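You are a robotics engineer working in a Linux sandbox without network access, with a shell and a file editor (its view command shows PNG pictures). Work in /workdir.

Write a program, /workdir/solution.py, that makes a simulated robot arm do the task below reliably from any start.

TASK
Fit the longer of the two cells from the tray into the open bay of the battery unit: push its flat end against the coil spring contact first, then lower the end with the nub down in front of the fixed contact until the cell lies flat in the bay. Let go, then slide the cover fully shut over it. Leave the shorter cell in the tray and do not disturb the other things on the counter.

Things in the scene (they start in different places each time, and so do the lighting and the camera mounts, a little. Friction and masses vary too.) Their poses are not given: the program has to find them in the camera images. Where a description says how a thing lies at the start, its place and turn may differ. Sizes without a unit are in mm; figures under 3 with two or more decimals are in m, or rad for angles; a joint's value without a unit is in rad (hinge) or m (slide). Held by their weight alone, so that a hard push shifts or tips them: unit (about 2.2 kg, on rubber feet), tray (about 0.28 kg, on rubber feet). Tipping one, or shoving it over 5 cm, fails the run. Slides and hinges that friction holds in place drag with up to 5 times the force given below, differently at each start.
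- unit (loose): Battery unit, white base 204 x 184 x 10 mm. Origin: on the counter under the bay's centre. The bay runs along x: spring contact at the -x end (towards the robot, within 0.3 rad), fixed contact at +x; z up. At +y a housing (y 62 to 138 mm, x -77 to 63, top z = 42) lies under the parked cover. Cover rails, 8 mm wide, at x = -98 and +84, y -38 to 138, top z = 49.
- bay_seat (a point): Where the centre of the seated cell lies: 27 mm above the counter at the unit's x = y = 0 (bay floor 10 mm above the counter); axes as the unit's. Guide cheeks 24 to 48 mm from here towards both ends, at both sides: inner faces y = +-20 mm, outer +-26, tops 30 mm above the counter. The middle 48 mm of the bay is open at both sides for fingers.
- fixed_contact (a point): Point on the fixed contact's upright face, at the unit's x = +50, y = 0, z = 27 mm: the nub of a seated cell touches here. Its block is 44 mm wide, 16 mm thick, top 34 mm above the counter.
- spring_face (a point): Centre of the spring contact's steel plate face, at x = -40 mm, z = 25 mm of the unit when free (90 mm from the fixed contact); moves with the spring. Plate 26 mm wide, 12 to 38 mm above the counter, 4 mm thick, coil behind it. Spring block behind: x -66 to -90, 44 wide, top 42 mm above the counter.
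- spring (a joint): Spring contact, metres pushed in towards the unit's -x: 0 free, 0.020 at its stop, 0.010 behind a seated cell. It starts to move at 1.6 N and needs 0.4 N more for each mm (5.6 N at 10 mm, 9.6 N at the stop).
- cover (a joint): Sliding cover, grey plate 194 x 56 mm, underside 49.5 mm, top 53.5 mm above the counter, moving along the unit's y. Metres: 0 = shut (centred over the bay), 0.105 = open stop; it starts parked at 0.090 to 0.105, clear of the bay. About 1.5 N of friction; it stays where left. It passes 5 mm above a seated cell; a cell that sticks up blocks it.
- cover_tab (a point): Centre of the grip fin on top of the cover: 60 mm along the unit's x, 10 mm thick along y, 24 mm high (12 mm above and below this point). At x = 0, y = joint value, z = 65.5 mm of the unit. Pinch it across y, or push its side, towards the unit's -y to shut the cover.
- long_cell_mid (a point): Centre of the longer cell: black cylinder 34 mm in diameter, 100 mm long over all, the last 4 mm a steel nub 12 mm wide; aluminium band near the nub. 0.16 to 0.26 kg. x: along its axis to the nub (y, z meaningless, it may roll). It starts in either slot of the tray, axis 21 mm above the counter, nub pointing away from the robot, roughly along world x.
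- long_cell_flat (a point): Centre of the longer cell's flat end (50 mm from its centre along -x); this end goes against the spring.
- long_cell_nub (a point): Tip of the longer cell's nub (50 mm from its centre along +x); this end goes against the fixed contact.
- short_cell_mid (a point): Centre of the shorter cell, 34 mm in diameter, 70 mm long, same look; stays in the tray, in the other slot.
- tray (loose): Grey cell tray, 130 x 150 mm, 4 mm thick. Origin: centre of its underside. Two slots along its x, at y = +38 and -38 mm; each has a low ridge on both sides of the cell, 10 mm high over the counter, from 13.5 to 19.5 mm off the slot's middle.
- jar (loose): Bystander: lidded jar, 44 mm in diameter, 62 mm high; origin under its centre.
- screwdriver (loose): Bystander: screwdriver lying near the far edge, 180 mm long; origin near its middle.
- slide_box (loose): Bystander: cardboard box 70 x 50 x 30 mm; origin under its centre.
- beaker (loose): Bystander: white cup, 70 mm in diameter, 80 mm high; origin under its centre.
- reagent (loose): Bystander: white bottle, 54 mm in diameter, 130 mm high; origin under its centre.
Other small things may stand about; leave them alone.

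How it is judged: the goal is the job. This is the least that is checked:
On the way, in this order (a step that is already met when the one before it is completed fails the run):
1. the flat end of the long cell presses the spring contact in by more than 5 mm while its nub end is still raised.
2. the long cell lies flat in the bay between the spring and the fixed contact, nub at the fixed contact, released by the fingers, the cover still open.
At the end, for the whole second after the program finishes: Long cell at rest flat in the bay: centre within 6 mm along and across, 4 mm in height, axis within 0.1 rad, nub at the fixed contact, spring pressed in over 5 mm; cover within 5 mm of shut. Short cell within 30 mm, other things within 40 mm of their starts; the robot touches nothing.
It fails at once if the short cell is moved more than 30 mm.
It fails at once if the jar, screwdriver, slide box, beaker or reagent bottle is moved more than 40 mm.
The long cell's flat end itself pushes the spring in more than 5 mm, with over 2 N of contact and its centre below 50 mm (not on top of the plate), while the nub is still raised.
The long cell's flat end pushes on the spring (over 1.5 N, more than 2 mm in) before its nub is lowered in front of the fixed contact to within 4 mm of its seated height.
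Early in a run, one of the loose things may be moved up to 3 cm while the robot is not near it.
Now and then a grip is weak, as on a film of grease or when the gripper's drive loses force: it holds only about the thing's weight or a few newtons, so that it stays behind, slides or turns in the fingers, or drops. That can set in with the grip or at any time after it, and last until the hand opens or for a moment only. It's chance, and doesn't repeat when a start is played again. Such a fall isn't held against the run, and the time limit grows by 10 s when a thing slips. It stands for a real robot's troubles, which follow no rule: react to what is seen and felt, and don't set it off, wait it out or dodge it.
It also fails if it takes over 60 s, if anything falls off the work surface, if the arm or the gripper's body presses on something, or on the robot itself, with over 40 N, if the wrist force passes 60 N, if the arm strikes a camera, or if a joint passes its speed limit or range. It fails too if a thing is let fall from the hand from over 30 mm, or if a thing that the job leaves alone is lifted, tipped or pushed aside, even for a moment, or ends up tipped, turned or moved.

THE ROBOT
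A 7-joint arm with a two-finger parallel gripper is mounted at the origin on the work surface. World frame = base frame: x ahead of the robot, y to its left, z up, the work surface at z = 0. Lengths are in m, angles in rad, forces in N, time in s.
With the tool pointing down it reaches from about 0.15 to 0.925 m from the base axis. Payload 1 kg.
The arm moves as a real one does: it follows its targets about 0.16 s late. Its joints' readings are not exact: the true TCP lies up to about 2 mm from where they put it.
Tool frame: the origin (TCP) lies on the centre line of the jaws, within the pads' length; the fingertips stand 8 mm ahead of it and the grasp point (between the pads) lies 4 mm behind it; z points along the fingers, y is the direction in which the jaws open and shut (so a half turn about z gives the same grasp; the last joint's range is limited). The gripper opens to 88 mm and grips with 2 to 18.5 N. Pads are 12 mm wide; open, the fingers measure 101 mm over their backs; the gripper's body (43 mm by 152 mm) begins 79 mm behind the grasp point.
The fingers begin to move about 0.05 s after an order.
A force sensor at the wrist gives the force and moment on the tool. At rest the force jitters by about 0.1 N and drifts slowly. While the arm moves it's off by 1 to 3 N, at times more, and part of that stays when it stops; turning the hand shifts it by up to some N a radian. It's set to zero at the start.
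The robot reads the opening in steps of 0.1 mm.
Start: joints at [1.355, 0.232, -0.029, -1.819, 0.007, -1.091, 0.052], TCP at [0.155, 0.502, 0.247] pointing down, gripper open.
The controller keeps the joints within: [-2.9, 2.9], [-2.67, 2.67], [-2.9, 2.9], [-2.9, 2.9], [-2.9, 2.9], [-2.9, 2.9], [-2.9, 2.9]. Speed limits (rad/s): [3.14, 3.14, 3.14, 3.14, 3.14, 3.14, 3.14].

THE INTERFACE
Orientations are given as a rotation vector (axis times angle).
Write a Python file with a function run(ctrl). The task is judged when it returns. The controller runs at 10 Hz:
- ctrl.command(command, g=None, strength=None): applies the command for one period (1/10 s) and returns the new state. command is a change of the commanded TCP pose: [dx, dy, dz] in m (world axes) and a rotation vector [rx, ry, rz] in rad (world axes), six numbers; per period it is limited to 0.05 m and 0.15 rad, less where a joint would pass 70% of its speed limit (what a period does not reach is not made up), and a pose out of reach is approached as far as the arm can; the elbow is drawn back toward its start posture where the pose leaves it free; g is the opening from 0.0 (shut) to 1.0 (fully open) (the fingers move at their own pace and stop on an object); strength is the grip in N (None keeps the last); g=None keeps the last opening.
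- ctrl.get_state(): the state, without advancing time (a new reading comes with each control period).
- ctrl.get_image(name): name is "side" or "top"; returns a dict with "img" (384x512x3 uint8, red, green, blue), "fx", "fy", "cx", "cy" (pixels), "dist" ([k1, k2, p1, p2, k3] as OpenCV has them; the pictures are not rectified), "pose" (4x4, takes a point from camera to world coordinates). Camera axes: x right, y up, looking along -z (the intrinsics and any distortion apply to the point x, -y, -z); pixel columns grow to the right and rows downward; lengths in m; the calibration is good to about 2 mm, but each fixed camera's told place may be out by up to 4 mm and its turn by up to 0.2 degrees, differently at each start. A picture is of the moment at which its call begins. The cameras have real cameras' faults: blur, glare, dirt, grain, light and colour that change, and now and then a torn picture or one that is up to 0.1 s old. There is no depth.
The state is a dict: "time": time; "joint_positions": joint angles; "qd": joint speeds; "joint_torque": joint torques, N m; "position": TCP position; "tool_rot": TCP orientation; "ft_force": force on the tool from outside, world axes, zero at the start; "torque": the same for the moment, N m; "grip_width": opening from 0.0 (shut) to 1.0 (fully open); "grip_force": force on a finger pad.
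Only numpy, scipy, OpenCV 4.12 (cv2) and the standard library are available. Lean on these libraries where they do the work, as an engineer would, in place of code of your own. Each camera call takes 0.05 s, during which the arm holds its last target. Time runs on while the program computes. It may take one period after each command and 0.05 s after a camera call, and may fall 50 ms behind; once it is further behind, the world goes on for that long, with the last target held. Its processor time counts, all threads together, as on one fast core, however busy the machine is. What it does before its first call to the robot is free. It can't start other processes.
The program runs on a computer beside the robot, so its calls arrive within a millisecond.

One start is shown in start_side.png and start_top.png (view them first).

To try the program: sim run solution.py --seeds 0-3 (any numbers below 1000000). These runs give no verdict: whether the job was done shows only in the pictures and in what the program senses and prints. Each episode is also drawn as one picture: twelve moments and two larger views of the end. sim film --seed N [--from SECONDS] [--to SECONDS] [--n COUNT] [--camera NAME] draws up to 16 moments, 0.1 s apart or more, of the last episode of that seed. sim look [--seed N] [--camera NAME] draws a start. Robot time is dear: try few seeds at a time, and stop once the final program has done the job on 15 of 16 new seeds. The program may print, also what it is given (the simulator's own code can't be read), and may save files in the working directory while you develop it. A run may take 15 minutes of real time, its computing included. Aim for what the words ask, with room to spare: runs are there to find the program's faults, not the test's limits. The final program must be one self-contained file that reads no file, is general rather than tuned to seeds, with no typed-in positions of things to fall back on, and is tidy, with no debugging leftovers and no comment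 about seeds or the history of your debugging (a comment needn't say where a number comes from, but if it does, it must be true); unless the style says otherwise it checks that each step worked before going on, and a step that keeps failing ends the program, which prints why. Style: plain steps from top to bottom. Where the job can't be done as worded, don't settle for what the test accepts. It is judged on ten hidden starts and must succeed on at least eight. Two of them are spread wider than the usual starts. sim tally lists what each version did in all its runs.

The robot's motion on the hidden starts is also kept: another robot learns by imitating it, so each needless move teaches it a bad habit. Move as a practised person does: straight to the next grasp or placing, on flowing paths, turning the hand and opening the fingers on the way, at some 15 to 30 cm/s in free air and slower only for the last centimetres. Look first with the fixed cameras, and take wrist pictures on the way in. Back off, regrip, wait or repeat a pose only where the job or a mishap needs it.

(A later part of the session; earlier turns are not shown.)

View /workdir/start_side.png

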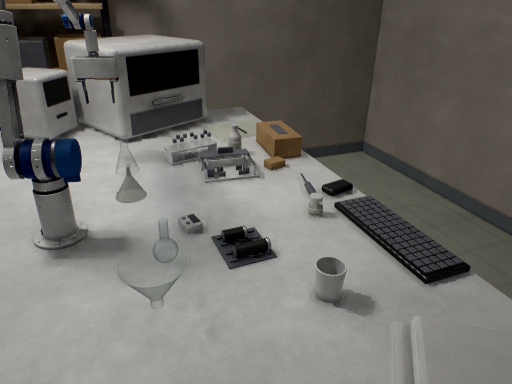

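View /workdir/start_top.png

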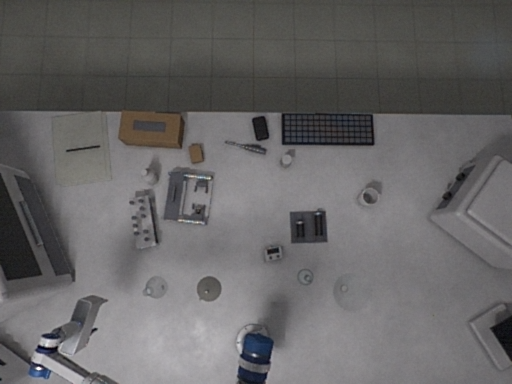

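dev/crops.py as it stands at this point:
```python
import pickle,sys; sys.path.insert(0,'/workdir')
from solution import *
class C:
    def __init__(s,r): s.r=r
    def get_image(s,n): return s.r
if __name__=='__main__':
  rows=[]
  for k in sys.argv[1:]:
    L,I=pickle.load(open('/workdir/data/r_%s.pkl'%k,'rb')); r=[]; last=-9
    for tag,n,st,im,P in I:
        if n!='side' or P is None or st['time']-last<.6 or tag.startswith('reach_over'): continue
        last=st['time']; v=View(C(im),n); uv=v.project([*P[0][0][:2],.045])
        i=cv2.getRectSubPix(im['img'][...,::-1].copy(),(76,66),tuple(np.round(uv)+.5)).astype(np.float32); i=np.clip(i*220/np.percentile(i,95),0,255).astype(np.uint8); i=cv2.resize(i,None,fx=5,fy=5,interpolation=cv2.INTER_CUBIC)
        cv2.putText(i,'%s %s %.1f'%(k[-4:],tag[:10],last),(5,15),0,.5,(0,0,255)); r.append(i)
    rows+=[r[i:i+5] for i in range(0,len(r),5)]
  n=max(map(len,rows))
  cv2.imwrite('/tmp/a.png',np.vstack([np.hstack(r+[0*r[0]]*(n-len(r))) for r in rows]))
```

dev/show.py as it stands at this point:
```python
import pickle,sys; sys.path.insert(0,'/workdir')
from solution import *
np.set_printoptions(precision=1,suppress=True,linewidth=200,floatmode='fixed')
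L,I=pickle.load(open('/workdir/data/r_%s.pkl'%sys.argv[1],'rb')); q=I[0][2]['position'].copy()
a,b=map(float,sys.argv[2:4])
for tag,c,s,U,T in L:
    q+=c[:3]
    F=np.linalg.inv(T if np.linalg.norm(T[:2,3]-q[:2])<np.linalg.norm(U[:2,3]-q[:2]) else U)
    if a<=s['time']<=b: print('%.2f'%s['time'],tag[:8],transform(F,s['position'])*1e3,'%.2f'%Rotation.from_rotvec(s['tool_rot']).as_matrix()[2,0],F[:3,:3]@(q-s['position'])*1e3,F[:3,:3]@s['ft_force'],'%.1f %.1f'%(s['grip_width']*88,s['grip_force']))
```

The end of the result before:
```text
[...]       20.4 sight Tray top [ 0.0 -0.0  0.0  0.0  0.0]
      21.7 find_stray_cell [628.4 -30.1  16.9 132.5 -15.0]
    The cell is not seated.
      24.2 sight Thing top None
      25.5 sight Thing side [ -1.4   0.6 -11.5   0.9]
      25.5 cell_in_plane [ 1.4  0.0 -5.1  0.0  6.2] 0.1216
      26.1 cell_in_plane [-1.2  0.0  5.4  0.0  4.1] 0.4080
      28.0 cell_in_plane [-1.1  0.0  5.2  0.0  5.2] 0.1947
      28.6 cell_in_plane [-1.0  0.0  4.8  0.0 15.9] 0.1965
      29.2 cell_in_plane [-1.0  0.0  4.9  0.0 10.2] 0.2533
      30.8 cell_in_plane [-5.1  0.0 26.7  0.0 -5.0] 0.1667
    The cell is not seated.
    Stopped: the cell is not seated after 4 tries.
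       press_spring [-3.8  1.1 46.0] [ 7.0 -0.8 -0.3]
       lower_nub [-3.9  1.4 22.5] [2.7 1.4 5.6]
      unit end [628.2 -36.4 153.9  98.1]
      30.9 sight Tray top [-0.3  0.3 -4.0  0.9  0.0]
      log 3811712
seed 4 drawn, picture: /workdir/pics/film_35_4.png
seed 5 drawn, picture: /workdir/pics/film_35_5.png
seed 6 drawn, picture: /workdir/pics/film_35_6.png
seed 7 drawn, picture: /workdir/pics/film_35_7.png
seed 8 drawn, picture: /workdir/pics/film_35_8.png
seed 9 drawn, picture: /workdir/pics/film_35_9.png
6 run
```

```bash
cd /workdir/dev; python3 crops.py 3811712 4040686; python3 show.py 3811712 9 15;  python3 show.py 3811712 15.5 18.3; python3 show.py 3820248 13 15.4
```

View /tmp/a.png

```text
9.00 press_sp [11.4  0.4 48.3] 0.34 [-5.3 -0.4 -1.2] [ 0.5 -0.2 -2.0] 33.3 18.5
9.10 press_sp [ 9.6  0.4 47.7] 0.35 [-7.5 -0.4 -0.6] [ 1.4 -0.4 -1.3] 33.3 18.5
9.20 press_sp [ 6.5  0.4 48.2] 0.35 [-8.3 -0.5 -1.1] [ 3.0 -0.4 -1.0] 33.3 18.5
9.30 press_sp [ 2.9  0.5 48.7] 0.35 [-8.6 -0.5 -1.6] [ 4.2 -0.6 -1.2] 33.3 18.5
9.40 press_sp [-0.4  0.6 49.2] 0.35 [-8.3 -0.6 -2.1] [ 5.4 -0.3 -1.0] 33.3 18.5
9.50 press_sp [-2.6  0.6 49.9] 0.35 [-8.0 -0.6 -2.7] [ 5.8 -0.8 -0.7] 33.3 18.5
9.60 press_sp [-4.3  0.7 50.3] 0.35 [-7.3 -0.7 -3.2] [ 6.5 -0.3 -0.4] 33.3 18.5
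9.70 press_sp [-5.2  0.7 50.7] 0.35 [-6.4 -0.7 -3.5] [ 7.4 -0.4 -0.1] 33.3 18.5
9.85 lower_nu [-6.0  0.9 50.7] 0.35 [-5.5 -0.9 -4.8] [ 7.2 -1.7  0.1] 33.3 18.5
9.95 lower_nu [-7.5  1.7 49.9] 0.33 [-4.0 -1.7 -5.9] [ 6.3 -0.5 -0.7] 33.3 18.5
10.05 lower_nu [-8.2  1.9 47.9] 0.30 [-3.3 -1.9 -6.5] [ 4.9  0.1 -0.4] 33.3 18.5
10.15 lower_nu [-8.1  1.9 45.5] 0.26 [-3.5 -1.9 -7.3] [ 4.8 -0.1 -1.2] 33.3 18.5
10.25 lower_nu [-7.6  2.0 42.5] 0.21 [-4.0 -2.0 -7.0] [ 6.2  0.1 -1.4] 33.3 18.5
10.35 lower_nu [-7.5  2.1 39.5] 0.16 [-4.2 -2.1 -6.6] [ 5.7 -0.7 -1.6] 33.3 18.5
10.45 lower_nu [-7.5  2.1 36.7] 0.11 [-4.3 -2.1 -6.6] [ 5.6  0.1 -1.5] 33.3 18.5
10.55 lower_nu [-7.4  2.1 33.9] 0.07 [-3.6 -2.1 -6.1] [ 5.7 -0.1 -1.0] 33.3 18.5
10.65 lower_nu [-7.1  1.9 31.4] 0.04 [-2.3 -1.9 -5.4] [ 5.9 -0.1 -2.2] 33.3 18.5
10.75 lower_nu [-6.5  0.8 29.4] 0.02 [-1.2 -0.8 -4.7] [ 5.3 -0.0 -0.9] 33.3 18.5
10.85 lower_nu [-5.7  0.7 27.8] 0.01 [-0.3 -0.7 -3.9] [ 4.1 -0.5  2.9] 33.3 18.5
10.95 lower_nu [-5.6  0.7 27.6] 0.01 [ 0.5 -0.7 -4.6] [-0.2  1.0  9.6] 33.3 18.5
11.05 let_go [-6.0  0.5 26.7] 0.00 [0.5 0.2 1.0] [-0.9  0.1 -0.5] 37.4 0.0
11.59 put_fing [-6.3  1.1 27.3] 0.01 [-0.0 -0.7 -0.6] [-1.0 -0.5 -0.4] 46.0 0.0
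11.69 put_fing [-6.1  1.0 27.2] 0.01 [-0.5 -0.7 -0.5] [-0.8 -0.6 -0.2] 46.0 0.0
11.79 put_fing [-5.6  0.8 27.4] 0.01 [-1.3 -0.6 -0.6] [-0.8 -0.3 -0.2] 46.0 0.0
11.89 put_fing [-5.9  0.6 27.4] 0.01 [-1.2 -0.6 -0.6] [-0.7 -0.6 -0.0] 46.0 0.0
11.99 put_fing [-6.5  0.5 27.3] 0.01 [-0.7 -0.5 -0.5] [-0.6 -0.8 -0.0] 46.0 0.0
12.09 grip [-6.7  0.4 27.3] 0.01 [-0.5 -0.4 -0.5] [-0.9 -0.5 -0.5] 42.0 0.0
12.19 grip [-6.7  0.5 27.3] 0.01 [-0.4 -0.5 -0.5] [-0.4 -0.7 -0.3] 33.4 18.5
12.29 press_sp [-6.7  0.4 27.3] 0.01 [-0.6 -0.5  0.5] [-1.0 -0.3 -0.1] 33.4 18.5
12.39 press_sp [-6.8  0.5 27.4] 0.02 [-1.0 -0.5  2.4] [ 0.6 -0.2 -2.7] 33.4 18.5
12.49 press_sp [-6.8  0.7 28.5] 0.05 [-1.6 -0.7  4.3] [ 1.0 -0.7 -3.9] 33.4 18.5
12.59 press_sp [-6.9  0.7 31.0] 0.09 [-2.4 -0.7  5.7] [ 1.9 -0.6 -3.7] 33.4 18.5
12.69 press_sp [-6.2  0.7 35.1] 0.16 [-3.9 -0.7  5.6] [ 5.2 -0.6 -2.0] 33.4 18.5
12.79 press_sp [-5.4  1.0 40.4] 0.22 [-5.4 -1.0  3.2] [ 3.5 -1.0 -3.3] 33.4 18.5
12.89 press_sp [-5.9  1.1 44.4] 0.28 [-5.4 -1.1  1.2] [ 4.1 -0.6 -1.1] 33.4 18.5
12.99 press_sp [-6.4  1.0 47.2] 0.32 [-5.0 -1.0 -0.6] [ 4.4 -0.8 -0.6] 33.4 18.5
13.09 press_sp [-6.9  0.9 48.9] 0.34 [-4.6 -1.0 -2.3] [ 4.2 -0.1 -1.1] 33.4 18.5
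13.24 lean_cel [-6.8  0.9 49.7] 0.35 [-3.7 -0.9 -3.3] [ 4.1 -0.8 -0.6] 33.4 18.5
13.34 lean_cel [-6.8  0.9 49.7] 0.35 [-1.8 -0.9 -3.7] [ 4.3 -0.9 -1.0] 33.4 18.5
13.44 lean_cel [-6.4  1.0 49.1] 0.34 [ 0.7 -1.0 -3.9] [ 3.8 -0.6 -0.8] 33.4 18.5
13.54 lean_cel [-5.0  0.9 47.7] 0.33 [ 3.0 -0.9 -3.4] [ 3.8 -0.1  0.2] 33.4 18.5
13.64 lean_cel [-2.8  0.7 45.8] 0.32 [ 4.5 -0.7 -2.6] [ 3.2 -0.7 -0.0] 33.4 18.5
13.74 lean_cel [-0.2  0.6 43.9] 0.31 [ 5.7 -0.6 -1.6] [ 2.8 -0.0 -1.0] 33.4 18.5
13.84 lean_cel [ 2.7  0.5 42.2] 0.30 [ 5.7 -0.5 -0.6] [ 1.3 -0.4 -1.3] 33.4 18.5
13.94 lean_cel [ 4.7  0.5 40.8] 0.29 [ 5.6 -0.5  0.3] [-2.2 -0.1  2.1] 33.3 18.5
14.04 lean_cel [ 7.2 -0.3 41.1] 0.28 [ 4.0  0.3 -0.3] [-2.8  0.0  3.4] 33.3 18.5
14.14 lean_cel [ 9.5 -0.5 41.4] 0.28 [ 1.7  0.5 -0.6] [-3.5 -0.2  4.8] 33.3 18.5
14.24 let_go [10.4 -0.4 41.3] 0.28 [-0.9 -0.1  0.1] [-0.8 -0.3 -0.5] 37.4 0.0
14.82 put_fing [ 9.8  0.2 41.5] 0.28 [ 0.6 -0.5 -0.2] [-0.6 -0.5  0.1] 46.0 0.0
14.92 put_fing [ 9.3  0.2 41.5] 0.28 [ 1.2 -0.4 -0.3] [-0.5 -0.3 -0.1] 46.0 0.0
15.52 press_sp [10.7  0.5 41.5] 0.26 [-1.1 -0.5 -0.2] [-1.0  0.1  0.2] 33.3 18.5
15.62 press_sp [10.9  0.3 41.4] 0.27 [-3.1 -0.3  0.3] [-1.1  0.5  1.7] 33.3 18.5
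15.72 press_sp [ 9.4  0.1 41.4] 0.27 [-4.3 -0.1  1.0] [-0.6 -0.7 -0.7] 33.3 18.5
15.82 press_sp [ 6.2  0.4 41.6] 0.28 [-4.8 -0.4  1.8] [-0.4 -0.7 -0.3] 33.3 18.5
15.92 press_sp [ 4.1  0.5 43.2] 0.29 [-6.3 -0.5  1.1] [ 1.8 -1.1 -1.9] 33.3 18.5
16.02 press_sp [ 1.2  0.6 44.8] 0.31 [-7.2 -0.6  0.4] [ 2.2 -0.1 -1.1] 33.3 18.5
16.12 press_sp [-1.9  0.6 46.2] 0.32 [-6.8 -0.6 -0.3] [ 3.5  0.3 -1.3] 33.3 18.5
16.22 press_sp [-4.7  0.5 47.4] 0.33 [-5.8 -0.5 -0.9] [ 3.9 -0.7 -1.0] 33.3 18.5
16.32 press_sp [-6.7  0.5 48.1] 0.34 [-4.7 -0.5 -1.4] [ 4.8 -0.7 -0.1] 33.3 18.5
16.42 press_sp [-7.7  0.4 48.7] 0.35 [-3.8 -0.4 -2.0] [ 5.3  0.0 -0.1] 33.3 18.5
16.57 lower_nu [-8.2  0.6 48.9] 0.35 [-2.5 -0.6 -3.5] [ 5.9 -1.9 -0.3] 33.3 18.5
16.67 lower_nu [-8.4  1.1 48.8] 0.33 [-1.7 -1.1 -5.3] [ 5.4 -1.0 -0.4] 33.3 18.5
16.77 lower_nu [-7.8  1.1 47.3] 0.30 [-1.7 -1.1 -6.4] [ 4.7 -1.2 -0.6] 33.3 18.5
16.87 lower_nu [-7.2  1.2 44.8] 0.26 [-1.6 -1.2 -7.1] [ 5.6 -1.1 -1.1] 33.3 18.5
16.97 lower_nu [-6.3  1.2 41.8] 0.21 [-2.6 -1.2 -6.7] [ 4.8 -1.0 -1.5] 33.3 18.5
17.07 lower_nu [-6.1  1.3 38.8] 0.16 [-3.0 -1.3 -6.3] [ 4.6 -1.2 -1.5] 33.3 18.5
17.17 lower_nu [-6.1  1.3 35.9] 0.11 [-3.1 -1.3 -6.3] [ 6.0 -0.4 -1.0] 33.3 18.5
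17.27 lower_nu [-6.1  1.4 33.2] 0.07 [-2.3 -1.5 -5.9] [ 4.1 -0.2 -1.8] 33.3 18.5
17.37 lower_nu [-6.2  1.4 30.4] 0.04 [-0.7 -1.4 -4.9] [ 4.0 -1.2 -0.8] 33.3 18.5
17.47 lower_nu [-6.1  1.4 27.9] 0.02 [ 0.8 -1.4 -3.8] [3.7 0.0 0.6] 33.3 18.5
17.57 lower_nu [-6.0  1.3 26.6] 0.00 [ 2.3 -1.3 -3.3] [-0.9  1.6  9.2] 33.3 18.5
17.67 lower_nu [-6.0  1.2 26.6] -0.00 [ 3.0 -1.2 -4.1] [-4.6  3.7 14.2] 33.3 18.5
17.77 let_go [-5.6  0.1 25.6] -0.00 [-0.4  1.1  1.0] [-0.6 -2.0  0.7] 37.4 0.0
18.30 look_for [-6.7  1.2 26.6] -0.00 [ 1.1 -1.1  3.2] [-0.6 -0.2  0.0] 46.0 0.0
13.08 push_cov [  0.7 120.7  85.1] 0.00 [ -0.7  -6.4 -10.6] [1.3 0.0 0.2] 0.4 0.0
13.18 push_cov [  0.2 117.7  78.5] 0.00 [ -0.2 -12.4  -6.9] [ 0.5 -0.4 -1.0] 0.4 0.0
13.28 push_cov [ -0.4 110.4  74.0] 0.00 [  0.4 -17.1  -2.5] [ 0.6  0.5 -0.6] 0.4 0.0
13.38 push_cov [ -0.5 105.4  72.9] 0.00 [  0.5 -24.2  -1.6] [-2.1  7.7  3.5] 0.4 3.8
13.48 push_cov [-0.5 96.2 72.8] 0.00 [  0.5 -27.0  -1.8] [-1.6  7.1  5.4] 0.4 3.8
13.58 push_cov [-0.6 85.6 72.8] 0.00 [  0.6 -28.5  -2.0] [-1.8  7.6  6.1] 0.4 3.9
13.68 push_cov [-0.6 74.0 72.8] 0.00 [  0.6 -28.9  -2.2] [-2.7  6.8  6.8] 0.4 3.9
13.78 push_cov [-0.5 61.9 72.7] 0.00 [  0.5 -28.9  -2.3] [-2.2  6.8  8.0] 0.4 3.9
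13.88 push_cov [-0.3 49.9 72.4] 0.00 [  0.3 -26.4  -2.2] [-2.5  7.0  7.7] 0.4 3.9
13.98 push_cov [-0.2 39.2 72.2] 0.00 [  0.2 -22.7  -2.2] [-1.6  7.0  7.0] 0.4 3.8
14.08 push_cov [-0.1 30.8 72.0] 0.00 [  0.1 -18.8  -2.1] [-2.7  6.9  6.6] 0.4 3.8
14.18 push_cov [ 0.0 24.9 71.8] 0.00 [ -0.0 -14.9  -2.0] [-2.5  7.7  7.6] 0.4 3.8
14.28 push_cov [ 0.1 21.4 71.7] 0.00 [ -0.1 -13.4  -1.9] [-1.5  6.9  6.9] 0.4 3.8
14.38 push_cov [ 0.1 19.1 71.6] 0.00 [ -0.1 -13.1  -1.9] [-1.6  6.8  7.2] 0.4 3.7
14.48 push_cov [ 0.2 17.0 71.6] 0.00 [ -0.2 -13.0  -2.0] [-1.9  6.7  7.7] 0.4 3.8
14.58 push_cov [ 0.2 15.0 71.5] 0.00 [ -0.2 -13.0  -1.9] [-1.8  6.8  8.0] 0.4 3.8
14.68 push_cov [ 0.3 13.0 71.4] 0.00 [ -0.3 -13.0  -1.9] [-1.9  6.9  8.3] 0.4 3.8
14.78 push_cov [ 0.3 10.9 71.3] 0.00 [ -0.3 -12.9  -1.9] [-1.6  6.4  7.7] 0.4 3.8
14.88 push_cov [ 0.3 10.7 71.4] 0.00 [ -0.3 -14.7  -2.1] [-2.7 11.4  7.3] 0.4 6.1
14.98 push_cov [ 0.3 10.7 71.4] 0.00 [-0.0  2.5  0.9] [-1.3  9.8  5.8] 0.4 5.1
15.08 push_cov [-0.5 11.1 72.0] 0.00 [0.6 5.5 4.5] [ 1.2  1.2 -0.5] 0.4 0.3
15.18 push_cov [-1.3 12.5 74.0] -0.00 [ 1.4  8.2 10.1] [ 0.0 -0.2  0.2] 0.4 0.0
15.28 push_cov [-0.7 16.8 80.1] -0.00 [ 0.7  8.9 14.9] [ 0.2 -0.9 -0.7] 0.4 0.0
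15.38 push_cov [ 0.1 21.8 90.0] -0.00 [-0.1  6.4 15.0] [ 1.1 -0.1 -1.0] 0.4 0.0
```

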